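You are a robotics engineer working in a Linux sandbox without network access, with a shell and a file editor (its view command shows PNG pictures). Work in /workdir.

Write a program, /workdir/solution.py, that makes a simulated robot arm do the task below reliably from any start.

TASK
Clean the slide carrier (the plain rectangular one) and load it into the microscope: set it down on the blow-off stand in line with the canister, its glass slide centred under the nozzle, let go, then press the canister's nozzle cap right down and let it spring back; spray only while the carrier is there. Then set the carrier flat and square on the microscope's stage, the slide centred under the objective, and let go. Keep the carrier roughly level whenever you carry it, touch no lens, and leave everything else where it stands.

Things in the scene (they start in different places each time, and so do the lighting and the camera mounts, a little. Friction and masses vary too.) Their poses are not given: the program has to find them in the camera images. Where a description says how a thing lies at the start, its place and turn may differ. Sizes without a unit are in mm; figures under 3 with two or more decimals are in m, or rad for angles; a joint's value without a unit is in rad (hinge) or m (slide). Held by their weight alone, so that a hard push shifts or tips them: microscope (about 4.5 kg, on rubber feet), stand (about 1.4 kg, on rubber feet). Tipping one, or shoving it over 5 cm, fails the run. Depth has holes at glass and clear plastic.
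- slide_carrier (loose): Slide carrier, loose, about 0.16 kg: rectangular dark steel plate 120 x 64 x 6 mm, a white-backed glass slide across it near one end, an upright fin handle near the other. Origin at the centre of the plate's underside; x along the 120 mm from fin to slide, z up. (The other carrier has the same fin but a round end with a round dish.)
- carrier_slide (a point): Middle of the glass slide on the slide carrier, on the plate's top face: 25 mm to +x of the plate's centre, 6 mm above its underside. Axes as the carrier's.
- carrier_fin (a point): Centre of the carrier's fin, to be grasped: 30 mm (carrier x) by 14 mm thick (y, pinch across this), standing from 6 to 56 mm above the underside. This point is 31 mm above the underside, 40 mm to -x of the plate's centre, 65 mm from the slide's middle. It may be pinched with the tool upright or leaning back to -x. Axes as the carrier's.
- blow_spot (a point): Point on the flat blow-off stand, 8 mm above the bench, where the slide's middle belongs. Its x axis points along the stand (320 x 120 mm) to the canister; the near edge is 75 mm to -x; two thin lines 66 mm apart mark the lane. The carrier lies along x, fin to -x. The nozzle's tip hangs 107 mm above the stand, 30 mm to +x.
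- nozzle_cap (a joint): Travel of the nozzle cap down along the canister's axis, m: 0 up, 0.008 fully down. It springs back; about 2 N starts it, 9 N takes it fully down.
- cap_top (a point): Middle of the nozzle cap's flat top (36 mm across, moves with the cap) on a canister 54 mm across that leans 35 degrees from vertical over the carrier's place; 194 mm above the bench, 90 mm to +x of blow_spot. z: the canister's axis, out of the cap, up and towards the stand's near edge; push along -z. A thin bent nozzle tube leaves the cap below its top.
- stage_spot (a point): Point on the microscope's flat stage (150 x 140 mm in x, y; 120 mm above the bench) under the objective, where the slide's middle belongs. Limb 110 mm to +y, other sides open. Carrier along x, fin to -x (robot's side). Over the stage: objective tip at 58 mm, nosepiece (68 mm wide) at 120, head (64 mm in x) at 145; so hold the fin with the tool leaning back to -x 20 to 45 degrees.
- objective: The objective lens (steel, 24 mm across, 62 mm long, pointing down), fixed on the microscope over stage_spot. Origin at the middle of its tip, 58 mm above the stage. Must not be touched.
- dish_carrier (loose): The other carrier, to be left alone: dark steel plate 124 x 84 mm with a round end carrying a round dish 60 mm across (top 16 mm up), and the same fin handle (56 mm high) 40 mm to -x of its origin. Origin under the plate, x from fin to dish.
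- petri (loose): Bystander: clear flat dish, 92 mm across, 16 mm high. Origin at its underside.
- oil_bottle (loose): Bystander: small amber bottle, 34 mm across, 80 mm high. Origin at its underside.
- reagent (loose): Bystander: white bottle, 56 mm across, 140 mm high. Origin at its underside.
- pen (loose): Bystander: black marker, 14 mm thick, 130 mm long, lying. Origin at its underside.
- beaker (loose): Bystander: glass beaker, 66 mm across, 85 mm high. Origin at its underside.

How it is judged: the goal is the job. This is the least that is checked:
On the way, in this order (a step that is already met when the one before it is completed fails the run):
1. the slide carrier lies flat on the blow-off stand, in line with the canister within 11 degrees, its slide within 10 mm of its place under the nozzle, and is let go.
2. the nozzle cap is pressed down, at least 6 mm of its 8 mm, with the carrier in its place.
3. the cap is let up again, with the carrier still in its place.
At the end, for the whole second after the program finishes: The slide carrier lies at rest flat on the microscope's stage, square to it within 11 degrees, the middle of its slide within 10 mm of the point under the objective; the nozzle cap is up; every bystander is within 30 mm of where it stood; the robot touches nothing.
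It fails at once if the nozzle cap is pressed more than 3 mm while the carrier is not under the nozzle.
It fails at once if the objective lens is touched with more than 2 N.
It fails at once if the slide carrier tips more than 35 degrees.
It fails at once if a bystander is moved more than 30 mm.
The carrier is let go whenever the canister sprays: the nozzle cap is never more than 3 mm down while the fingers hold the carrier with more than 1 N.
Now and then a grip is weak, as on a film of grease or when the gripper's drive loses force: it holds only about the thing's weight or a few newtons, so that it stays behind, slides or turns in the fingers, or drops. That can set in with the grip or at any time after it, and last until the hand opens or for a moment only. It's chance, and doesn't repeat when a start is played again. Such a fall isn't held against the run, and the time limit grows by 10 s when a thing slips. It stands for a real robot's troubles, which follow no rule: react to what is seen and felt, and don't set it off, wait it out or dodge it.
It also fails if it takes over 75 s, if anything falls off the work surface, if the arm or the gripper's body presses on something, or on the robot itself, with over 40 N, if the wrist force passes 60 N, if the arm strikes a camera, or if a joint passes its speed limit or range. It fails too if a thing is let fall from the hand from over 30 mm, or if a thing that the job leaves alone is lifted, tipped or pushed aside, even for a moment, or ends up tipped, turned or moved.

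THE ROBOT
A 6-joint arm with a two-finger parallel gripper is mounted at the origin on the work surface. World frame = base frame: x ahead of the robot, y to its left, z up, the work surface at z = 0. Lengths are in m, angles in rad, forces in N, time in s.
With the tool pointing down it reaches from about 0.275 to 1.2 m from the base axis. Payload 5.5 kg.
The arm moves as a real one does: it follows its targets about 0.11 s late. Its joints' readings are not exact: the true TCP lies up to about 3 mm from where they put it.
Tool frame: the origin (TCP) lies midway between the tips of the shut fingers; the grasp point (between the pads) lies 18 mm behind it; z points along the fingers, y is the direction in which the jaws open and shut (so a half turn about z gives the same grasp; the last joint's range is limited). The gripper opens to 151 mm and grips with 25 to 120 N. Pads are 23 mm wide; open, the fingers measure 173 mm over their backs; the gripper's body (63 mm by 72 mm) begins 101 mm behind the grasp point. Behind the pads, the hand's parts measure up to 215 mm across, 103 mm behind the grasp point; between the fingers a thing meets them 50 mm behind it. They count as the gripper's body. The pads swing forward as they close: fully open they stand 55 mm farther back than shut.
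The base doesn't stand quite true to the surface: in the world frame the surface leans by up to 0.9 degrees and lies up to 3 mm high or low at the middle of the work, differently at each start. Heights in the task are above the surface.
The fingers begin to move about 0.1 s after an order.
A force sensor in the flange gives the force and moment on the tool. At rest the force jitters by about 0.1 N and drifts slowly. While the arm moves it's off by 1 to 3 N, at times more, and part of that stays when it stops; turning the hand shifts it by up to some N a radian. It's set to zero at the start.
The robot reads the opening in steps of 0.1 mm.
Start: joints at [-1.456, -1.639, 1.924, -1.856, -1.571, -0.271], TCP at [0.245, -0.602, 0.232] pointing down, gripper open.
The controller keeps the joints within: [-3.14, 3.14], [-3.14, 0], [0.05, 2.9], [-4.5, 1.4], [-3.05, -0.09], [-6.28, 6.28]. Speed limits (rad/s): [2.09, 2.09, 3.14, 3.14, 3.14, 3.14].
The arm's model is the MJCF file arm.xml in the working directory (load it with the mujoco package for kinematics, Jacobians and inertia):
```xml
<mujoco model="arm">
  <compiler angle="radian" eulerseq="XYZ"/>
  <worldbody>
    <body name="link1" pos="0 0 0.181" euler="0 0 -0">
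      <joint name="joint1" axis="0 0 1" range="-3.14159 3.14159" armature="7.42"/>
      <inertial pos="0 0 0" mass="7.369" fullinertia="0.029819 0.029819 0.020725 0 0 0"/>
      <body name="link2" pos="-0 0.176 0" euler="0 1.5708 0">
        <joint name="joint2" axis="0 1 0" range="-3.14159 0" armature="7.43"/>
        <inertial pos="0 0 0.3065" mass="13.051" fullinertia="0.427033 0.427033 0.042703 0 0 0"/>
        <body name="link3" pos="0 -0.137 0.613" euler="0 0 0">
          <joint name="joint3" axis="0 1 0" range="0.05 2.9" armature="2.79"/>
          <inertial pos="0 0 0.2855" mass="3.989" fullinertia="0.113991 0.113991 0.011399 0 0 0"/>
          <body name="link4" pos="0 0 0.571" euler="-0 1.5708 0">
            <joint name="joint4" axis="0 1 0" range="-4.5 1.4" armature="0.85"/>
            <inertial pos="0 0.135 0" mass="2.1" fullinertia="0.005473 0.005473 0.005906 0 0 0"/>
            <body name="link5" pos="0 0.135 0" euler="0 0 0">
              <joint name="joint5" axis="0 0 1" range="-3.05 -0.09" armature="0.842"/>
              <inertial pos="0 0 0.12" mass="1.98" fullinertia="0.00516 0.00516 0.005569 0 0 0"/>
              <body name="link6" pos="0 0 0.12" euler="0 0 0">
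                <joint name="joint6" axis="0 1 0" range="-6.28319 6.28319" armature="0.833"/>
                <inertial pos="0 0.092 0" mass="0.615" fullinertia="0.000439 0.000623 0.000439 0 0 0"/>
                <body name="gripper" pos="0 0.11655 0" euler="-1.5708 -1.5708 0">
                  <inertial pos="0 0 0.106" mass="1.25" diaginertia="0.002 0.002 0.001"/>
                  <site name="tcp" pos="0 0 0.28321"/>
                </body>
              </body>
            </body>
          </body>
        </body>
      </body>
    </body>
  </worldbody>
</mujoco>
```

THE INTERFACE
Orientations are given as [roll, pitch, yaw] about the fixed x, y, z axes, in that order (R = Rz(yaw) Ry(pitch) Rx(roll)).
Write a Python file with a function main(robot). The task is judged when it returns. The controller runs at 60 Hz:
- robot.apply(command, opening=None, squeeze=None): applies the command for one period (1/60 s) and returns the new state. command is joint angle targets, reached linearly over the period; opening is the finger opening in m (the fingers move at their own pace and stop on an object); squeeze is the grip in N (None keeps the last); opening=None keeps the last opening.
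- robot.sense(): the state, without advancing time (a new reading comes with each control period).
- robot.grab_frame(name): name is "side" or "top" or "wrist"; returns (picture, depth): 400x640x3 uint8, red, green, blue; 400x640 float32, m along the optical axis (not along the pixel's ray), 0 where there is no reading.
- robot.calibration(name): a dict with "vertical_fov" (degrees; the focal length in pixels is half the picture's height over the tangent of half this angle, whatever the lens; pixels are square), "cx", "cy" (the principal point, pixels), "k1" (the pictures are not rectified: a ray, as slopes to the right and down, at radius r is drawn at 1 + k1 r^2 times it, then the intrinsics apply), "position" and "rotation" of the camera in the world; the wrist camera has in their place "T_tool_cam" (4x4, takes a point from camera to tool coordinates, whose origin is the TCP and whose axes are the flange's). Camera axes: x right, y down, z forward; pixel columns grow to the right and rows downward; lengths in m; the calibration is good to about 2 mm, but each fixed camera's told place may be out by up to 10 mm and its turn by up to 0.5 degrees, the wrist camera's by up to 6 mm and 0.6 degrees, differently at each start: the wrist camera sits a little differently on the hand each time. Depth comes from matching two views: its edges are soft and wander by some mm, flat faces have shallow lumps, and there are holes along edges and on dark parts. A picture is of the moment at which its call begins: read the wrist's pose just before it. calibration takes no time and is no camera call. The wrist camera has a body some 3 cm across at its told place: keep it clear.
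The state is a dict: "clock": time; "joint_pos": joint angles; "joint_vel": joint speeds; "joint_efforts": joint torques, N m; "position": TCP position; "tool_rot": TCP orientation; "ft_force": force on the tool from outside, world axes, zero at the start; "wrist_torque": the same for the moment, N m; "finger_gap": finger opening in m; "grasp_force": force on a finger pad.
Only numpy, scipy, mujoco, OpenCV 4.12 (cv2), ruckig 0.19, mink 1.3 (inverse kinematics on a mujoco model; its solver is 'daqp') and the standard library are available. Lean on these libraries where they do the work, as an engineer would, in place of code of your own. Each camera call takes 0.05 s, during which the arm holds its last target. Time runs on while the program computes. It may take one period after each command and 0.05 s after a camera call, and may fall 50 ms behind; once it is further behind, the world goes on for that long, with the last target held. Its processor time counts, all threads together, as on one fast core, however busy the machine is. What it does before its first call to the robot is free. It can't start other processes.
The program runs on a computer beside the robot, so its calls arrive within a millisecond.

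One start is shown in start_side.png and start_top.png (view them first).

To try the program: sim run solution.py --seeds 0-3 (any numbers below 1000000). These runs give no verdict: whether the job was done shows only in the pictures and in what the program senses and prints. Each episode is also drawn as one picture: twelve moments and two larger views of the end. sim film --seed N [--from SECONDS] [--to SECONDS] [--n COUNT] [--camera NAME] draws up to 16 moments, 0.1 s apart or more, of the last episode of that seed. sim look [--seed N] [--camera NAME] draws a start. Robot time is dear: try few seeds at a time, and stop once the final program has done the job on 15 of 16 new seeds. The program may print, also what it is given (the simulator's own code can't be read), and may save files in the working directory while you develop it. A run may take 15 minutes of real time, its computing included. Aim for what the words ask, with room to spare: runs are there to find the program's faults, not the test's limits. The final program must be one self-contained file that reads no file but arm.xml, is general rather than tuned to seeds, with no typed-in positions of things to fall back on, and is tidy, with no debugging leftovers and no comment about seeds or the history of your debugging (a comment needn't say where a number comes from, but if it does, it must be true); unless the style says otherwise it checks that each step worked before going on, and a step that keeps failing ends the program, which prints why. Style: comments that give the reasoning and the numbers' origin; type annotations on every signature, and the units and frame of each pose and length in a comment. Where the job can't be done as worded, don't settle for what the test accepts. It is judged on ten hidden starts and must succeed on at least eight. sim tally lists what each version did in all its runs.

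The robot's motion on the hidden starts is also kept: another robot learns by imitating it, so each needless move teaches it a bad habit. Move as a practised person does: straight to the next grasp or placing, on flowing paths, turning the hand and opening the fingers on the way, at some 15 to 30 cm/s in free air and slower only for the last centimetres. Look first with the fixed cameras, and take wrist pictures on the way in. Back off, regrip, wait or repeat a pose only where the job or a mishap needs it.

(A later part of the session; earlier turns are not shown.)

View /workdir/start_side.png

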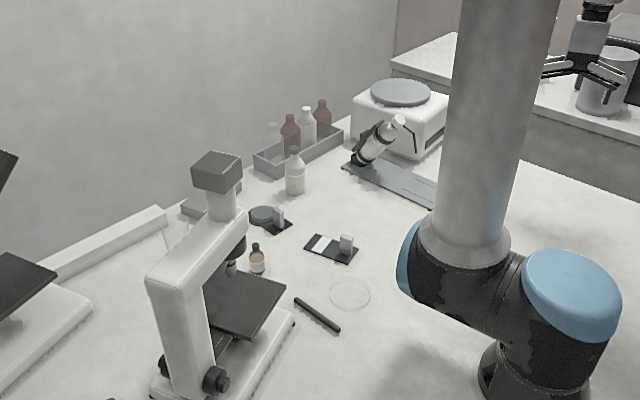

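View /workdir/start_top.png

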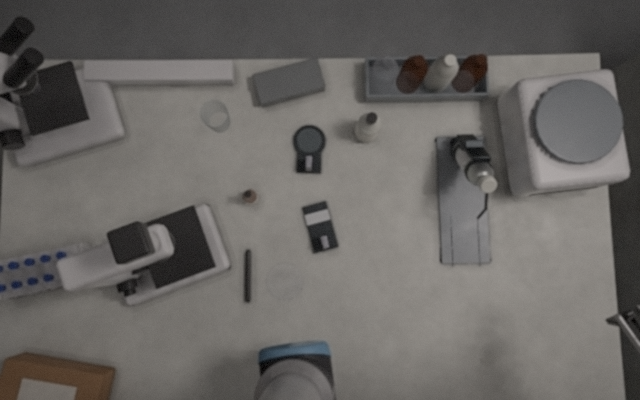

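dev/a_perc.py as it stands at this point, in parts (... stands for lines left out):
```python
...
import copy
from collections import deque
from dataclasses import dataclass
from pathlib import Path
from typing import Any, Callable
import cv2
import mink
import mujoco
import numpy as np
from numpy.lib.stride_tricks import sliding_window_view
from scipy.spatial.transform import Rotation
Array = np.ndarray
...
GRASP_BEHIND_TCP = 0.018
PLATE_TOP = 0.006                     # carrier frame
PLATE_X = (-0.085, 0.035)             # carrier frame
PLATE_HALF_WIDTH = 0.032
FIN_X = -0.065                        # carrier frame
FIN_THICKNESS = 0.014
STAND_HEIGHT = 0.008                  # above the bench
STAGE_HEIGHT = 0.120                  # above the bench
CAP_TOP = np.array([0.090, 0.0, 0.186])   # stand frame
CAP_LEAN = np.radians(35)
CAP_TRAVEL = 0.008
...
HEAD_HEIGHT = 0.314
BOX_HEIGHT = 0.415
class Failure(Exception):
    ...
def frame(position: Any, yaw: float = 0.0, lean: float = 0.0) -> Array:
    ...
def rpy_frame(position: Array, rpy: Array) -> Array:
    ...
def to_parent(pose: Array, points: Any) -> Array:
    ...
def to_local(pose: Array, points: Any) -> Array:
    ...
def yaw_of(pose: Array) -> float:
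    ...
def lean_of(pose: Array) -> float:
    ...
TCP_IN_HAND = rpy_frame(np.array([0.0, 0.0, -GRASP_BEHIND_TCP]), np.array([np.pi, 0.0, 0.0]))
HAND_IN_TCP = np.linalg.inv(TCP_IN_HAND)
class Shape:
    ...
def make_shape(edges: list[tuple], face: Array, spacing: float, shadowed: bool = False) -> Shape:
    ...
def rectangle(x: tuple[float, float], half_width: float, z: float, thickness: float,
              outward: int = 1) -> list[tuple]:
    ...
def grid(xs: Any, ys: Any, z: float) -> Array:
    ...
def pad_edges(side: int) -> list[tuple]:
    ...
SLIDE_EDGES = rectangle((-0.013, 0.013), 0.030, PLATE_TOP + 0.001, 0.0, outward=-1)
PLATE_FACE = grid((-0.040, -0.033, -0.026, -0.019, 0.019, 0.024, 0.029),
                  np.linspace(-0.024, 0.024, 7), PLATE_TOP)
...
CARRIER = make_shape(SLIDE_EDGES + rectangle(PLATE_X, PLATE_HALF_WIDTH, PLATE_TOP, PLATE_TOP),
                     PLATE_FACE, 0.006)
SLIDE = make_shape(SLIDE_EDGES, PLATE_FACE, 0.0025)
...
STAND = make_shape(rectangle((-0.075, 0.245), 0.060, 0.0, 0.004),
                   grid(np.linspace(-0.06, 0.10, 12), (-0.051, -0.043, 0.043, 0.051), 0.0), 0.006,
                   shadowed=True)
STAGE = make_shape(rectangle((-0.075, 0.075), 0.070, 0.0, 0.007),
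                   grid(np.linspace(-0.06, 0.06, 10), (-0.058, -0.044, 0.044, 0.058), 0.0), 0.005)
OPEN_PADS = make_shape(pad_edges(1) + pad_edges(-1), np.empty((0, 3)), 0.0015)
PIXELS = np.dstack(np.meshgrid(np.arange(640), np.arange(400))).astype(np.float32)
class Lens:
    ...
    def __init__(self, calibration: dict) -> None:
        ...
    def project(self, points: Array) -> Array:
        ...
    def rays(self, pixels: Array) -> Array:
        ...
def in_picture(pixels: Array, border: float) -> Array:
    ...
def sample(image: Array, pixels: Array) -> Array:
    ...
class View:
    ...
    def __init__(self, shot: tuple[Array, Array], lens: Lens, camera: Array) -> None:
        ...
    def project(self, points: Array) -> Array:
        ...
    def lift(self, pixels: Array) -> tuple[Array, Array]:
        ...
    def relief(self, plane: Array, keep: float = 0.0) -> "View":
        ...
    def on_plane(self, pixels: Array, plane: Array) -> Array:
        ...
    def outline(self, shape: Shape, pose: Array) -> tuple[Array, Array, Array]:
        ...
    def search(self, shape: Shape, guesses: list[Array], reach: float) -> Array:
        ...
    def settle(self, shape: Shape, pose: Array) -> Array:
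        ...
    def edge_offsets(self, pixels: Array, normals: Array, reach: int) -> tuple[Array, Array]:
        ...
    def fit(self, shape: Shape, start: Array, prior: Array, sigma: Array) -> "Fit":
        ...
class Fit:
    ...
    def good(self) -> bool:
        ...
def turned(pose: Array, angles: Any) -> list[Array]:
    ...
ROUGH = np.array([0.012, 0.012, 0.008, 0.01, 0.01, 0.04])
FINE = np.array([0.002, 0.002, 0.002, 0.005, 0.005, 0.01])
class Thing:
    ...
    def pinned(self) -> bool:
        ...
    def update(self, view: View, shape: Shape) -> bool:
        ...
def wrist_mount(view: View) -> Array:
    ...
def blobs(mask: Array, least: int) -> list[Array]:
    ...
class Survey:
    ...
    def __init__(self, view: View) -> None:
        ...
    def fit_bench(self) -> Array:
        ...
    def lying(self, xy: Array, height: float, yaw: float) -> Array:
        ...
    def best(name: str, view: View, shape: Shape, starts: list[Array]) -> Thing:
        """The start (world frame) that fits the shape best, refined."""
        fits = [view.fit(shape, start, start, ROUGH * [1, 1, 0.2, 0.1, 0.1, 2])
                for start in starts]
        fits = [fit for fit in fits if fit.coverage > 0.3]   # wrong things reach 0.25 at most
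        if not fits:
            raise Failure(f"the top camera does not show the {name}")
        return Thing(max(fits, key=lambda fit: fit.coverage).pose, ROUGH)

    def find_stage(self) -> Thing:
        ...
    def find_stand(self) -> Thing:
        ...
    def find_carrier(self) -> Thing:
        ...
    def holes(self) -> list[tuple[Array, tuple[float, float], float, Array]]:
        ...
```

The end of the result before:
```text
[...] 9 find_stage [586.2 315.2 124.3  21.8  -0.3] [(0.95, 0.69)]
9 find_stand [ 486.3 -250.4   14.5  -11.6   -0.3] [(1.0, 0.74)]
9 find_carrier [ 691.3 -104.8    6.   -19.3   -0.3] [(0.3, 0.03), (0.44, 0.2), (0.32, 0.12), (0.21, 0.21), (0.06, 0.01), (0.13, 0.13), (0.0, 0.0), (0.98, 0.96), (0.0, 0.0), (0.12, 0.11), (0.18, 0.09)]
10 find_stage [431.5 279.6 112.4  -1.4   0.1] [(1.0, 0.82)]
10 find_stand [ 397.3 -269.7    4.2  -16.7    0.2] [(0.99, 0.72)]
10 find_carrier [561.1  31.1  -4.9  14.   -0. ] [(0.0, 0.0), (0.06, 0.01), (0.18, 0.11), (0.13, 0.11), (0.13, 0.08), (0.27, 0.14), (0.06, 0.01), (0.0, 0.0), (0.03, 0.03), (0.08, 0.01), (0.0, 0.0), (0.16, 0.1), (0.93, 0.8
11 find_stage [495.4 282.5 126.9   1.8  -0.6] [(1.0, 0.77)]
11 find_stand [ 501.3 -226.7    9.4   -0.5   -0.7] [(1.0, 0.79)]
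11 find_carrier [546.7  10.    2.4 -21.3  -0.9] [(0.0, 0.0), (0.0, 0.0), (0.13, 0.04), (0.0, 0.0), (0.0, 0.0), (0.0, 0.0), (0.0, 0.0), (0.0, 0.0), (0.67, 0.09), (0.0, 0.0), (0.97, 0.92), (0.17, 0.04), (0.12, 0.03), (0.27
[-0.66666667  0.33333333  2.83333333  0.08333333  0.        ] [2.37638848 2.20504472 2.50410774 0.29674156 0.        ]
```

```bash
cd /workdir; sed -i 's|fit.coverage > 0.3\]   # wrong things reach 0.25 at most|fit.coverage > 0.42]   # seen: over 0.6 if right, else to 0.33|' dev/a_perc.py; cat > dev/b_job.py <<'E'

    def obstacles(self, carrier: Array, stand: Array, stage: Array) -> Array:
        """What a carried thing must clear: rows of world x, y and height above the bench (m).
        The arguments are the world frames that this survey found."""
        raised = self.heights > 0.010
        found = [np.c_[self.points[raised][:, :2], self.heights[raised]]]
        for _, sides, _, points in self.holes():
            # Glass gives no depth. A filled round hole is a dish, 16 mm high; any other could be
            # the 85 mm beaker, whose floor shows through it.
            area = len(points) * (self.view.camera[2, 3] / self.view.lens.focal) ** 2
            dish = min(sides) > 0.05 and area > 0.88 * np.pi / 4 * max(sides) ** 2
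            if min(sides) > 0.02:
                found.append(np.c_[points[:, :2], np.full(len(points), 0.016 if dish else 0.085)])
        rows = np.vstack(found)[::2]
        # The routes go round the canister and under the microscope's head, so neither counts here.
        at_stage = within(to_local(stage, rows), (-0.11, 0.11), 0.12)
        rows[at_stage, 2] = np.minimum(rows[at_stage, 2], STAGE_HEIGHT)
        return rows[~within(to_local(stand, rows), (-0.085, 0.255), 0.068)
                    & ~within(to_local(carrier, rows), (-0.09, 0.04), 0.04)
                    & (np.hypot(rows[:, 0], rows[:, 1]) > 0.27)]   # nearer than that is the robot


def within(points: Array, x: tuple[float, float], half_width: float) -> Array:
    """Which points lie over a rectangle that is centred on their frame's x axis (m)."""
    return (points[:, 0] > x[0]) & (points[:, 0] < x[1]) & (np.abs(points[:, 1]) < half_width)


# ---------------------------------------------------------------------------------------- motion

PERIOD = 1 / 60
JOINT_SPEED = 0.6 * np.array([2.09, 2.09, 3.14, 3.14, 3.14, 3.14])   # rad/s, 60 % of the limits
TURN_SPEED = 0.9      # rad/s
FAST, CARRY, NEAR = 0.28, 0.24, 0.10   # m/s: empty in free air, loaded, the last centimetres
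TOUCH = 0.012         # m/s into contact: the arm's 0.11 s lag then adds little over 1 mm
SMOOTHING = 30        # periods over which speed and direction change


def hand_frame(pose: Array) -> Array:
    """World frame of a hand pose."""
    return frame(pose[:3], pose[3], pose[4])


def hand_pose(hand: Array) -> Array:
    """Hand pose of a world frame, dropping its slight roll."""
    return np.r_[hand[:3, 3], yaw_of(hand), lean_of(hand)]


class Arm:
    """Smooth motion along a route that may change under way.

    A lead point runs along the route's straight legs. The joint targets are a sliding average of
    its joint angles, which rounds every corner and every change of speed, and never overshoots.
    """

    def __init__(self, robot: Any) -> None:
        self.robot = robot
        self.state = robot.sense()
        self.model = mink.Configuration(MODEL, self.state["joint_pos"])
        self.task = mink.FrameTask("tcp", "site", position_cost=1.0, orientation_cost=0.5)
        self.limits = [mink.ConfigurationLimit(MODEL)]
        self.weights = np.hanning(SMOOTHING + 2)[1:-1] / np.hanning(SMOOTHING + 2).sum()
        self.forces: deque[Array] = deque([self.state["ft_force"]], maxlen=10)   # world axes, N
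        self.opening: float | None = None   # m
        self.squeeze: float | None = None   # N
        # Each leg: a function giving its goal (a hand pose) from the latest estimates, and its speed.
        self.route: deque[tuple[Callable[[], Array], float]] = deque()
        self.lead = hand_pose(self.hand)
        self.trail = deque([self.model.q] * SMOOTHING, maxlen=SMOOTHING)

    @property
    def hand(self) -> Array:
        """The hand's measured frame in the world."""
        return rpy_frame(self.state["position"], self.state["tool_rot"]) @ HAND_IN_TCP

    @property
    def resting(self) -> bool:
        return not self.route and np.abs(self.trail[-1] - self.state["joint_pos"]).max() < 1e-3

    def distance(self, pose: Array) -> float:
        """From the measured grasp point to a hand pose's, m."""
        return float(np.linalg.norm(self.hand[:3, 3] - pose[:3]))

    def force(self, periods: int) -> Array:
        """Force on the hand (world axes, N), averaged over the last periods."""
        return np.mean(list(self.forces)[-periods:], axis=0)

    def add(self, goal: Callable[[], Array] | Array, speed: float) -> None:
        """Append a leg to a hand pose, or to wherever a function puts it, at `speed` m/s."""
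        self.route.append((goal if callable(goal) else lambda: goal, speed))

    def stop(self) -> None:
        """Hold the measured position at once; for slow moves that have met something."""
        self.route.clear()
        self.lead = hand_pose(self.hand)
        self.model.update(self.state["joint_pos"])
        self.trail.extend([self.model.q] * SMOOTHING)

    def solve(self, pose: Array) -> Array:
        """Joint angles for a hand pose near the last one solved."""
        self.task.set_target(mink.SE3.from_matrix(hand_frame(pose) @ TCP_IN_HAND))
        for _ in range(6):
            velocity = mink.solve_ik(self.model, [self.task], 1.0, "daqp", 1e-7, limits=self.limits)
            self.model.integrate_inplace(velocity, 1.0)
            if np.abs(self.task.compute_error(self.model)).max() < 1e-4:
                return self.model.q
        raise Failure(f"the hand pose {np.round(pose, 3)} is out of reach")

    def advance(self) -> Array:
        """Move the lead point on by one period and return the smoothed joint targets."""
        joints = self.trail[-1]
        left = PERIOD
        while self.route and left > 1e-6:
            goal, speed = self.route[0]
            gap = goal() - self.lead
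            needs = max(np.linalg.norm(gap[:3]) / speed, np.abs(gap[3:]).max() / TURN_SPEED, 1e-9)
            share, takes = min(left / needs, 1.0), min(left, needs)
            change = self.solve(self.lead + share * gap) - joints
            # Close to the base the joints must turn fast for little travel: slow down there.
            takes = max(takes, np.abs(change / JOINT_SPEED).max())
            part = min(left / takes, 1.0)
            self.lead, joints, left = self.lead + part * share * gap, joints + part * change, left - takes
            if part * share > 1 - 1e-9:
                self.route.popleft()
        self.trail.append(joints)
        return self.weights @ np.array(self.trail)

    def send(self, joints: Array) -> None:
        """Command joint angles (rad) and the fingers for one period."""
        self.state = self.robot.apply(joints, self.opening, self.squeeze)
        self.forces.append(self.state["ft_force"])

    def run(self, until: Callable[[], Any], limit: float = 10.0) -> bool:
        """Follow the route until a condition holds (True) or `limit` s have passed (False)."""
        deadline = self.state["clock"] + limit
        while not until():
            if self.state["clock"] >= deadline:
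                return False
            self.send(self.advance())
        return True

    def snap(self) -> tuple[tuple[Array, Array], Array]:
        """A wrist picture taken on the move, and the hand's world frame at that moment."""
        # The call holds one target for four periods; the middle of the four disturbs least.
        self.send(np.mean([self.advance() for _ in range(4)], axis=0))
        self.state = self.robot.sense()
        return self.robot.grab_frame("wrist"), self.hand


MODEL = mujoco.MjModel.from_xml_path(str(Path(__file__).with_name("arm.xml")))


# ---------------------------------------------------------------------------------------- routes

WRIST_BEHIND_GRASP = 0.382   # m along the hand, from arm.xml: 0.11655 + 0.28321 - 0.018
WRIST_RADIUS = 0.24          # m from the base axis; at 0.174 (arm.xml's offsets) the arm is singular
CLEARANCE = 0.022            # m kept under and beside the carrier; 6 + 22 is far below the lens's 58


def ground_track(corners: list[Array], lean: float) -> Array:
    """Rows of the carrier's world x, y (m) and yaw (rad), some 15 mm apart, along straight lines
    through `corners` (world frames), bowed outwards where the wrist would come too near the base."""
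    xy = np.array([corner[:2, 3] for corner in corners])
    run = np.r_[0, np.cumsum(np.linalg.norm(np.diff(xy, axis=0), axis=1))]
    steps = np.linspace(0, run[-1], 2 + int(run[-1] / 0.015))
    xy = np.c_[np.interp(steps, run, xy[:, 0]), np.interp(steps, run, xy[:, 1])]
    # The turn is done 40 mm before the end, so the carrier comes in square.
    yaws = np.interp(steps, [0, max(run[-1] - 0.04, run[-1] / 2)],
                     [yaw_of(corners[0]), yaw_of(corners[-1])])
    wrist = xy - (WRIST_BEHIND_GRASP * np.sin(lean) - FIN_X) * np.c_[np.cos(yaws), np.sin(yaws)]
    radius = np.linalg.norm(wrist, axis=1, keepdims=True)
    least = min(WRIST_RADIUS, radius[0, 0], radius[-1, 0])
    return np.c_[xy + wrist * np.maximum(least / radius - 1, 0), yaws]


def ground_heights(track: Array, obstacles: Array) -> Array:
    """Height above the bench (m) of the tallest obstacle under or near the carrier at each row of
    a ground track."""
    heights = np.zeros(len(track))
    for k, (x, y, yaw) in enumerate(track):
        # At the ends the carrier rests on the surface, so what stands close by there is no threat.
        margin = min(CLEARANCE, 0.004 + 0.006 * min(k, len(track) - 1 - k))
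        under = within(to_local(frame((x, y, 0), yaw), obstacles),
                       (PLATE_X[0] - margin, PLATE_X[1] + margin), PLATE_HALF_WIDTH + margin)
        if under.sum() > 2:
            heights[k] = np.sort(obstacles[under, 2])[-3]   # two stray readings don't count
    return heights


def arch(heights: Array) -> Array:
    """The lowest profile without a dip that stays above evenly spaced heights (m)."""
    profile = heights.copy()
    for i in range(len(heights)):
        for j in range(i + 2, len(heights)):
            chord = np.linspace(heights[i], heights[j], j - i + 1)
            profile[i:j + 1] = np.maximum(profile[i:j + 1], chord)
    return profile


# ------------------------------------------------------------------------------------------- job

GRIP_HEIGHT = 0.036    # m up the fin: the leaning fingertips' low corner stays 8 mm off the plate
GRIP_FORCE = 60.0      # N
OPENING = 0.042        # m: 14 mm to spare on each side of the fin
BENCH_LEAN = np.radians(20)   # lets the camera see ahead, and keeps it well off the canister
STAGE_LEAN = np.radians(30)   # puts the camera's body 35 mm in front of the microscope's head
TRIES = 4


class Job:
    """The task, step by step."""

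    def __init__(self, robot: Any) -> None:
        top, wrist = robot.calibration("top"), robot.calibration("wrist")
        self.lens = Lens(wrist)
        survey = Survey(View(robot.grab_frame("top"), Lens(top),
                             rpy_frame(top["position"], top["rotation"])))
        self.carrier, self.stand, self.stage = survey.find_carrier(), survey.find_stand(), survey.find_stage()
        self.obstacles = survey.obstacles(self.carrier.pose, self.stand.pose, self.stage.pose)
        self.bench = survey.bench
        self.mount = wrist_mount(View(robot.grab_frame("wrist"), self.lens,
                                      TCP_IN_HAND @ wrist["T_tool_cam"]))   # camera in the hand
        self.arm = Arm(robot)
        self.held = np.eye(4)   # the carrier's frame in the hand's, while it is gripped

    def look(self) -> View:
        """A wrist view, taken without stopping."""
        shot, hand = self.arm.snap()
        return View(shot, self.lens, hand @ self.mount)

    def in_view(self, pose: Array, points: Any) -> bool:
        """Whether points (m) in the world frame `pose` fall well inside the wrist picture now."""
        seen = to_local(self.arm.hand @ self.mount, to_parent(pose, points))
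        return bool(in_picture(self.lens.project(seen), 20).all())

    def by_stand(self, x: float, y: float, z: float, lean: float) -> Array:
        """Hand pose at a place in the stand's frame (m), in line with the stand."""
        return hand_pose(self.stand.pose @ frame((x, y, z), 0.0, lean))

    def at_fin(self, lean: float, back: float = 0.0) -> Array:
        """Hand pose that grips the fin, or stands `back` m behind that along the fingers."""
        return hand_pose(self.carrier.pose @ frame((FIN_X, 0, GRIP_HEIGHT), 0.0, lean)
                         @ frame((0, 0, back)))

    def holding_at(self, carrier: Array) -> Array:
        """Hand pose that puts the held carrier at a world frame."""
        pose = hand_pose(carrier @ np.linalg.inv(self.held))
        pose[:3] += carrier[:3, 3] - to_parent(hand_frame(pose), self.held[:3, 3])
        return pose

    def set_out(self) -> None:
        """Head for the carrier past the stand's near end, and measure the stand in passing: with
        the carrier over it, the hand hides the near edge."""
        arm = self.arm
        arm.opening = OPENING
        start, end = to_local(self.stand.pose, [arm.lead[:3], self.at_fin(BENCH_LEAN, 0.09)[:3]])
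        # Cross 75 mm to the side of the lane, at least 80 mm short of the nozzle.
        share = (0.075 - start[1]) / (end[1] - start[1])
        via = start + min(share, 0.9) * (end - start)
        pose = self.by_stand(min(via[0], -0.05), via[1], max(via[2], 0.15), BENCH_LEAN)
        pose[3] = (pose[3] + yaw_of(self.carrier.pose)) / 2
        arm.add(pose, FAST)
        arm.add(lambda: self.at_fin(BENCH_LEAN, 0.09), FAST)
        arm.run(lambda: to_local(self.stand.pose, arm.hand[:3, 3])[1] > -0.10)
        self.stand.update(self.look(), STAND)

    def pick(self, lean: float, shape: Shape) -> None:
        """Come down on the fin and grip it; the route already leads to a point above it."""
        arm = self.arm
        corners = grid((-0.013, 0.035), (-0.032, 0.032), PLATE_TOP)
        arm.run(lambda: arm.resting or (arm.distance(self.at_fin(lean)) < 0.19
                                        and self.in_view(self.carrier.pose, corners)))
        before = self.carrier.pose
        for _ in range(TRIES):
            if self.carrier.update(self.look(), shape):
                break
            arm.run(lambda: arm.resting, 0.3)
        else:
            raise Failure("the wrist camera does not show the carrier")
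        shift = self.carrier.pose[:3, 3] - before[:3, 3]
        if shape is CARRIER:
            self.obstacles[:, :2] += shift[:2]
            self.bench[:3, 3] += shift
            self.stage.pose[:3, 3] += shift
        arm.add(lambda: self.at_fin(lean, 0.03), 0.18)
        arm.add(lambda: self.at_fin(lean), NEAR)
        arm.run(lambda: arm.distance(self.at_fin(lean)) < 0.08)
        self.carrier.update(self.look(), shape)
        grasp = self.at_fin(lean)
        arm.add(grasp, NEAR)
        arm.run(lambda: arm.distance(grasp) < 0.003)
        arm.opening, arm.squeeze = 0.0, GRIP_FORCE
        arm.run(lambda: arm.state["grasp_force"] > 0.8 * GRIP_FORCE, 0.7)
        if abs(arm.state["finger_gap"] - FIN_THICKNESS) > 0.003:
            raise Failure("missed the fin")
        self.held = np.linalg.inv(arm.hand) @ self.carrier.pose

    def watch_grip(self, view: View) -> bool:
        hand = view.camera @ np.linalg.inv(self.mount)
        seen = Thing(hand @ self.held, np.array([0.003, 0.003, 0.003, 0.01, 0.1, 0.02]))
        ok = seen.update(view, SLIDE)
        self.held = np.linalg.inv(hand) @ seen.pose
        return ok

    def carry(self, target: Thing, shape: Shape, via: Array | None, height: float) -> None:
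        arm = self.arm
        lean = -lean_of(self.held)
        track = ground_track([self.carrier.pose] + ([] if via is None else [via]) + [target.pose], lean)
        ground = ground_heights(track, self.obstacles)
        ground[0] = max(ground[0], to_local(self.bench, self.carrier.pose[:3, 3])[2])
        ground[-1] = height
        heights = arch(np.maximum(ground, STAND_HEIGHT) + CLEARANCE)
        planned = (self.bench @ frame((*to_local(self.bench, target.pose[:3, 3])[:2], height)))[:3, 3]
        for k, (x, y, yaw) in enumerate(track):
            z = self.bench[2, 3] - (np.array([x, y]) - self.bench[:2, 3]) @ self.bench[:2, 2] + heights[k]
            share = k / (len(track) - 1)
            def goal(p: Array = np.array([x, y, z]), yaw: float = yaw, share: float = share) -> Array:
                return self.holding_at(frame(p + share * (target.pose[:3, 3] - planned), yaw))
            arm.add(goal, NEAR if k == 0 else 0.15 if k > len(track) - 4 else CARRY)
        arm.add(lambda: self.holding_at(target.pose @ frame((0, 0, 0.004))), 0.06)
        while arm.distance(self.holding_at(target.pose)) > 0.035:
            arm.run(lambda: arm.distance(self.holding_at(target.pose)) < 0.035, 0.4)
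            view = self.look()
            self.watch_grip(view)
            if arm.distance(self.holding_at(target.pose)) < 0.2:
                target.update(view, shape)
        if not target.pinned:
            raise Failure("target not seen")
        rest = self.holding_at(target.pose)
        arm.add(lambda: self.holding_at(target.pose @ frame((0, 0, 0.004))), 0.06)
        arm.add(rest - [0, 0, 0.008, 0, 0], TOUCH)
        arm.run(lambda: arm.hand[2, 3] < rest[2] + 0.006)
        zero = arm.force(6)[2]
        if not arm.run(lambda: arm.force(2)[2] - zero > 4 or arm.resting) or arm.resting:
            raise Failure("no contact")
        arm.stop()
        self.carrier = Thing(arm.hand @ self.held, FINE * 1.4)
        arm.opening = OPENING
        arm.run(lambda: arm.state["finger_gap"] > FIN_THICKNESS + 0.010, 1.0)
        arm.add(hand_pose(arm.hand @ frame((0.01, 0, 0.055))), 0.18)
        self.carrier.update(self.look(), SLIDE)
        self.error = np.linalg.inv(target.pose) @ self.carrier.pose

    def cap_offset(self, view: View, cap: Array) -> Array | None:
        """Middle of the cap's top (m) in `cap`, the world frame where it is expected."""
        disc = grid(np.arange(-0.028, 0.0281, 0.001), np.arange(-0.028, 0.0281, 0.001), 0.0)
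        points, valid = view.lift(view.project(to_parent(cap, disc)))
        points = to_local(cap, points[valid])
        core = points[(np.hypot(points[:, 0], points[:, 1]) < 0.012) & (np.abs(points[:, 2]) < 0.014)]
        if len(core) < 200:
            return None
        top = points[np.abs(points[:, 2] - np.median(core[:, 2])) < 0.002]
        return np.r_[top[:, :2].mean(0), np.median(core[:, 2])]

    def spray(self) -> None:
        arm = self.arm
        cap = self.stand.pose @ frame(CAP_TOP, 0.0, CAP_LEAN)
        def off(d: float) -> Array:
            return hand_pose(cap @ frame((0, 0, GRASP_BEHIND_TCP + d)))
        via = self.by_stand(0.005, 0, 0.215, CAP_LEAN)
        arm.add(via, FAST)
        arm.add(lambda: off(0.03), 0.2)
        arm.run(lambda: to_local(self.carrier.pose, arm.hand[:3, 3])[2] > 0.085)
        arm.opening = 0.0
        arm.run(lambda: arm.distance(off(0)) < 0.11)
        self.capo = seen = self.cap_offset(self.look(), cap)
        if seen is None:
            raise Failure("cap not seen")
        cap = cap @ frame(seen)
        arm.add(off(0.003), NEAR)
        arm.add(off(-CAP_TRAVEL - 0.006), TOUCH)
        arm.run(lambda: arm.distance(off(0)) < 0.006)
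        zero = arm.force(6)
        arm.run(lambda: (arm.force(2) - zero) @ cap[:3, 2] > 12 or arm.resting)
        self.pressed = GRASP_BEHIND_TCP - to_local(cap, arm.hand[:3, 3])[2]
        arm.stop()
        arm.add(off(0.03), NEAR)
        arm.add(via, 0.2)
        arm.add(lambda: self.at_fin(STAGE_LEAN, 0.07), FAST)
        arm.run(lambda: arm.distance(off(0)) > 0.04)
        arm.opening = OPENING
        arm.run(lambda: arm.distance(off(0)) > 0.08)
        self.capo = self.cap_offset(self.look(), cap)

    def run(self) -> None:
        self.set_out()
        self.pick(BENCH_LEAN, CARRIER)
        x, y, _ = to_local(self.stand.pose, self.carrier.pose[:3, 3])
        via = self.stand.pose @ frame((0.035, np.sign(y) * 0.085, 0)) if x / abs(y) > 0.035 / 0.085 else None
        self.carry(self.stand, STAND, via, STAND_HEIGHT)
        self.spray()
        self.pick(STAGE_LEAN, SLIDE)
        self.carry(self.stage, STAGE, None, STAGE_HEIGHT)
        self.arm.run(lambda: self.arm.resting)


def main(robot: Any) -> None:
    try:
        Job(robot).run()
    except Failure as failure:
        print(f"Stopped: {failure}.")
E
cat > dev/wrap.py <<'E'
import sys,pickle,time,traceback,importlib.util,numpy as np
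spec=importlib.util.spec_from_file_location('solution','/workdir/solution.py'); S=importlib.util.module_from_spec(spec); sys.modules['solution']=S; spec.loader.exec_module(S)
def sh(p): return np.r_[p[:3,3]*1000,np.degrees([S.yaw_of(p),S.lean_of(p)])].round(1).tolist()
class Rec:
    def __init__(s,r): s.r=r; s.log=[]; s.fr=[]; s.t=0; s.ev=[]; s.hook=None
    def apply(s,q,o=None,z=None):
        if s.hook: q,o,z=s.hook(s,q,o,z)
        st=s.r.apply(q,o,z); s.t=st['clock']; s.log.append((np.array(q),o,st)); return st
    def sense(s): return s.r.sense()
    def calibration(s,n): return s.r.calibration(n)
    def grab_frame(s,n):
        st=s.r.sense(); f=s.r.grab_frame(n); s.fr.append((n,st,f)); return f
def run(robot,hook=None):
    R=Rec(robot); R.hook=hook; jobs=[]
    def note(*a): R.ev.append(f'{R.t:5.2f} '+' '.join(map(str,a)))
    R.note=note
    ou=S.Thing.update; of=S.View.fit; last=[]
    def fit(v,*a):
        r=of(v,*a); last.append((round(r.agreement,2),round(r.coverage,2))); return r
    S.View.fit=fit
    def upd(t,v,shape,*a,**k):
        last.clear(); ok=ou(t,v,shape,*a,**k); note('  upd',[n for n in('CARRIER','SLIDE','STAND','STAGE') if getattr(S,n) is shape][0],ok,sh(t.pose),last,t.pinned); return ok
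    S.Thing.update=upd
    for n,f in list(vars(S.Job).items()):
        if callable(f) and n not in('look','in_view','by_stand','at_fin','holding_at','at_cap','world_height'):
            def w(self,*a,_f=f,_n=n,**k):
                if _n=='__init__': jobs.append(self); R.job=self
                R.phase=_n
                try: r=_f(self,*a,**k)
                except Exception as e: note(_n,'raised',repr(e)); raise
                note(_n,'->',np.round(r*1000,1) if isinstance(r,np.ndarray) and r.ndim==1 else r if isinstance(r,(bool,float,type(None))) else '', 'held',sh(np.linalg.inv(self.held)) if hasattr(self,'held') else '', 'err '+str(sh(np.linalg.inv(self.stand.pose if np.linalg.norm(self.stand.pose[:3,3]-self.carrier.pose[:3,3])<.1 else self.stage.pose)@self.carrier.pose)) if _n in('carry','let_go') else '', getattr(self,'pressed','') if _n=='spray' else '')
                return r
            setattr(S.Job,n,w)
    try: S.main(R)
    except Exception: traceback.print_exc(file=sys.stdout)
    cal={n:robot.calibration(n) for n in('top','side','wrist')}; key=f"{cal['top']['position'][0]:.4f}_{-cal['top']['position'][1]:.4f}"
    J=jobs[0]
    pickle.dump(dict(log=R.log,fr=R.fr,cal=cal,ev=R.ev,J={k:(v.pose if isinstance(v,S.Thing) else v) for k,v in vars(J).items() if isinstance(v,(np.ndarray,S.Thing))}),open(f'/workdir/data/r_{key}.pkl','wb'))
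    open(f'/workdir/data/r_{key}.txt','w').write('\n'.join(R.ev)+'\n'); print('key',key,'end',round(R.t,1))
def main(robot): run(robot)
E
cat dev/a_perc.py dev/b_job.py > solution.py; sim run dev/wrap.py --seeds 0-1; cat data/r_*.txt
```

```text
seed 0: ran (18.81 s, 0.17 s of it while the program computed)
  peaks (forces smoothed over 0.04 s; joint_speed as a share of its limit): {'wrist_N': 15.96, 'joint_speed': 0.59}
  printed:
    key 0.4406_0.0401 end 17.5
seed 1: ran (17.08 s, 0.22 s of it while the program computed)
  peaks (forces smoothed over 0.04 s; joint_speed as a share of its limit): {'wrist_N': 14.35, 'joint_speed': 0.49}
  printed:
    key 0.4338_0.0163 end 15.7
seed 0 drawn, picture: /workdir/pics/film_16_0.png
seed 1 drawn, picture: /workdir/pics/film_16_1.png
2 run
 0.00 __init__ -> None held [0.0, 0.0, 0.0, -0.0, 0.0]  
 1.72   upd STAND True [443.0, -247.0, 9.0, -11.4, -0.8] [(1.0, 0.51)] True
 1.72 set_out -> None held [0.0, 0.0, 0.0, -0.0, 0.0]  
 2.57   upd CARRIER True [609.1, -126.9, -2.0, 5.2, -0.9] [(0.96, 0.96)] True
 2.98   upd CARRIER True [609.5, -126.3, -2.0, 5.2, -0.8] [(1.0, 0.97)] True
 3.93 pick -> None held [-64.7, -0.2, 36.4, -0.0, 20.0]  
 4.35   upd SLIDE True [610.0, -126.1, 6.2, 5.2, -0.8] [(1.0, 1.0)] True
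 4.35 watch_grip -> True held [-65.9, -0.1, 36.2, -0.0, 20.2]  
 4.35   upd STAND True [441.2, -244.1, 8.8, -11.6, -0.9] [(0.96, 0.36)] True
 4.77   upd SLIDE True [565.6, -143.5, 29.6, 0.8, -0.3] [(1.0, 1.0)] True
 4.77 watch_grip -> True held [-66.0, -0.1, 35.9, -0.0, 20.4]  
 4.77   upd STAND True [441.2, -243.8, 8.9, -11.8, -1.0] [(0.98, 0.42)] True
 5.20   upd SLIDE True [476.7, -195.1, 30.5, -9.1, 0.0] [(1.0, 1.0)] True
 5.20 watch_grip -> True held [-65.9, 0.1, 35.9, -0.0, 20.3]  
 5.20   upd STAND True [442.1, -245.6, 8.6, -11.7, -0.9] [(0.89, 0.29)] True
 5.40   upd SLIDE True [454.4, -225.1, 30.1, -11.2, 0.3] [(1.0, 1.0)] True
 5.40 watch_grip -> True held [-65.8, 0.1, 36.4, -0.0, 20.0]  
 5.40   upd STAND True [442.1, -246.0, 8.6, -11.7, -1.0] [(0.95, 0.29)] True
 6.40   upd SLIDE True [441.9, -245.9, 8.7, -11.6, -1.0] [(1.0, 1.0)] True
 6.40 carry -> None held [-65.8, 0.1, 36.4, -0.0, 20.0] err [-0.2, -0.0, 0.1, 0.1, -0.0] 
 7.38 cap_offset -> [-0.8  1.4 -0.2] held [-65.8, 0.1, 36.4, -0.0, 20.0]  
 9.98 cap_offset -> [ 0.6  0.4 -0.3] held [-65.8, 0.1, 36.4, -0.0, 20.0]  
 9.98 spray -> None held [-65.8, 0.1, 36.4, -0.0, 20.0]  0.0065991337131888865
10.05   upd SLIDE True [441.8, -245.9, 8.8, -11.6, -1.0] [(1.0, 0.59)] True
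10.45   upd SLIDE True [441.6, -244.9, 8.2, -11.6, -1.1] [(1.0, 1.0)] True
11.38 pick -> None held [-64.8, -0.2, 36.3, -0.0, 30.0]  
11.80   upd SLIDE True [442.6, -244.2, 16.7, -11.5, -0.8] [(1.0, 1.0)] True
11.80 watch_grip -> True held [-66.0, 0.1, 36.1, 0.1, 30.2]  
12.23   upd SLIDE True [452.1, -173.3, 54.4, -5.0, 0.1] [(1.0, 1.0)] True
12.23 watch_grip -> True held [-66.0, 0.3, 36.6, 0.0, 30.0]  
12.65   upd SLIDE True [476.7, -72.4, 89.4, 4.5, 0.0] [(1.0, 1.0)] True
12.65 watch_grip -> True held [-66.1, 0.2, 36.6, 0.1, 30.0]  
13.07   upd SLIDE True [487.2, 31.0, 123.1, 13.4, 0.0] [(1.0, 1.0)] True
13.07 watch_grip -> True held [-66.0, -0.0, 36.5, 0.1, 30.0]  
13.07   upd STAGE True [499.5, 224.4, 120.0, 26.4, -0.8] [(0.94, 0.42)] True
13.50   upd SLIDE True [489.1, 139.6, 142.5, 23.1, 0.1] [(1.0, 1.0)] True
13.50 watch_grip -> True held [-66.0, -0.2, 36.7, 0.2, 29.9]  
13.50   upd STAGE True [499.1, 225.3, 119.5, 26.2, -1.1] [(0.69, 0.45)] True
13.80   upd SLIDE True [496.5, 201.1, 141.4, 26.9, 0.0] [(1.0, 1.0)] True
13.80 watch_grip -> True held [-65.9, -0.2, 36.6, 0.2, 29.8]  
13.80   upd STAGE True [498.9, 225.7, 119.6, 26.1, -1.3] [(0.8, 0.41)] True
14.83   upd SLIDE True [499.0, 225.8, 119.8, 26.1, -1.2] [(1.0, 0.57)] True
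14.83 carry -> None held [-65.9, -0.2, 36.6, 0.2, 29.8] err [0.1, -0.0, 0.1, -0.0, 0.1] 
15.70 run -> None held [-65.9, -0.2, 36.6, 0.2, 29.8]  
 0.00 __init__ -> None held [0.0, 0.0, 0.0, -0.0, 0.0]  
 1.12   upd STAND True [441.1, -381.6, 5.3, -4.3, 0.0] [(0.99, 0.59)] True
 1.12 set_out -> None held [0.0, 0.0, 0.0, -0.0, 0.0]  
 2.64   upd CARRIER True [678.4, -5.5, 0.8, -8.5, -0.2] [(0.99, 0.99)] True
 3.19   upd CARRIER True [677.2, -5.2, 0.2, -8.5, -0.2] [(0.96, 0.87)] True
 4.09 pick -> None held [-64.6, -0.0, 36.4, -0.0, 20.1]  
 4.53   upd SLIDE True [677.1, -5.3, 9.6, -8.7, -0.4] [(1.0, 1.0)] True
 4.53 watch_grip -> True held [-65.3, -0.2, 35.9, 0.2, 20.3]  
 4.96   upd SLIDE True [656.1, -38.7, 62.1, -8.2, 0.5] [(1.0, 1.0)] True
 4.96 watch_grip -> True held [-64.9, -0.1, 36.4, 0.2, 19.6]  
 5.39   upd SLIDE True [601.0, -120.9, 71.9, -7.1, -0.1] [(1.0, 1.0)] True
 5.39 watch_grip -> True held [-65.0, -0.2, 36.1, 0.2, 20.0]  
 5.83   upd SLIDE True [544.9, -205.8, 59.2, -6.0, 0.1] [(1.0, 1.0)] True
 5.83 watch_grip -> True held [-64.9, -0.2, 36.4, 0.2, 19.7]  
 6.26   upd SLIDE True [489.5, -290.7, 43.4, -4.9, -0.2] [(1.0, 1.0)] True
 6.26 watch_grip -> True held [-65.0, -0.2, 36.1, 0.2, 19.9]  
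 6.26   upd STAND True [438.6, -381.1, 4.0, -4.3, -0.3] [(0.96, 0.36)] True
 6.69   upd SLIDE True [448.4, -364.4, 29.2, -4.3, -0.1] [(1.0, 1.0)] True
 6.69 watch_grip -> True held [-65.0, -0.0, 36.1, 0.1, 19.9]  
 6.69   upd STAND True [438.5, -381.6, 4.3, -4.2, -0.3] [(1.0, 0.4)] True
 7.61   upd SLIDE True [438.5, -382.1, 4.8, -4.0, -0.3] [(1.0, 1.0)] True
 7.61 carry -> None held [-65.0, -0.0, 36.1, 0.1, 19.9] err [0.0, -0.4, 0.5, 0.2, -0.0] 
 8.59 cap_offset -> [ 0.8  1.4 -0.2] held [-65.0, -0.0, 36.1, 0.1, 19.9]  
11.03 cap_offset -> [ 0.7  0.8 -0.7] held [-65.0, -0.0, 36.1, 0.1, 19.9]  
11.03 spray -> None held [-65.0, -0.0, 36.1, 0.1, 19.9]  0.004674613530718689
11.09   upd SLIDE True [438.8, -379.2, 4.3, -4.0, -0.3] [(1.0, 0.66)] True
11.49   upd SLIDE True [438.9, -380.5, 4.0, -3.9, -0.3] [(1.0, 1.0)] True
12.43 pick -> None held [-64.8, -0.3, 36.3, -0.0, 30.0]  
12.86   upd SLIDE True [439.9, -380.4, 13.8, -4.1, -0.3] [(1.0, 1.0)] True
12.86 watch_grip -> True held [-65.9, 0.3, 35.8, 0.2, 30.1]  
13.28   upd SLIDE True [450.7, -319.2, 42.7, -3.9, 0.2] [(1.0, 1.0)] True
13.28 watch_grip -> True held [-65.8, 0.1, 36.1, 0.3, 29.8]  
13.69   upd SLIDE True [467.5, -223.2, 64.9, -3.6, -0.1] [(1.0, 1.0)] True
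13.69 watch_grip -> True held [-65.9, -0.0, 35.8, 0.3, 30.0]  
14.12   upd SLIDE True [485.4, -123.2, 87.9, -3.3, -0.1] [(1.0, 1.0)] True
14.12 watch_grip -> True held [-65.8, 0.1, 35.9, 0.3, 29.9]  
14.54   upd SLIDE True [501.9, -27.3, 109.8, -3.0, -0.3] [(1.0, 1.0)] True
14.54 watch_grip -> True held [-65.9, 0.0, 35.9, 0.4, 30.0]  
14.96   upd SLIDE True [518.8, 68.5, 132.7, -2.8, -0.2] [(1.0, 1.0)] True
14.96 watch_grip -> True held [-65.9, -0.1, 36.0, 0.4, 29.9]  
14.96   upd STAGE True [546.1, 227.4, 124.7, -3.2, -0.2] [(0.99, 0.89)] True
15.38   upd SLIDE True [535.7, 164.6, 145.1, -2.5, -0.2] [(1.0, 1.0)] True
15.38 watch_grip -> True held [-66.0, -0.0, 35.7, 0.4, 30.1]  
15.38   upd STAGE True [545.3, 228.6, 123.6, -3.1, -0.2] [(0.75, 0.33)] True
15.61   upd SLIDE True [542.4, 206.1, 146.4, -2.4, 1.0] [(1.0, 0.62)] True
15.61 watch_grip -> True held [-65.2, 0.3, 36.8, 0.4, 28.9]  
15.61   upd STAGE True [545.0, 229.0, 123.3, -3.1, -0.2] [(0.82, 0.36)] True
16.61   upd SLIDE True [545.4, 229.3, 123.6, -2.8, -0.2] [(1.0, 0.56)] True
16.61 carry -> None held [-65.2, 0.3, 36.8, 0.4, 28.9] err [0.4, 0.3, 0.2, 0.3, 0.0] 
17.46 run -> None held [-65.2, 0.3, 36.8, 0.4, 28.9]
```

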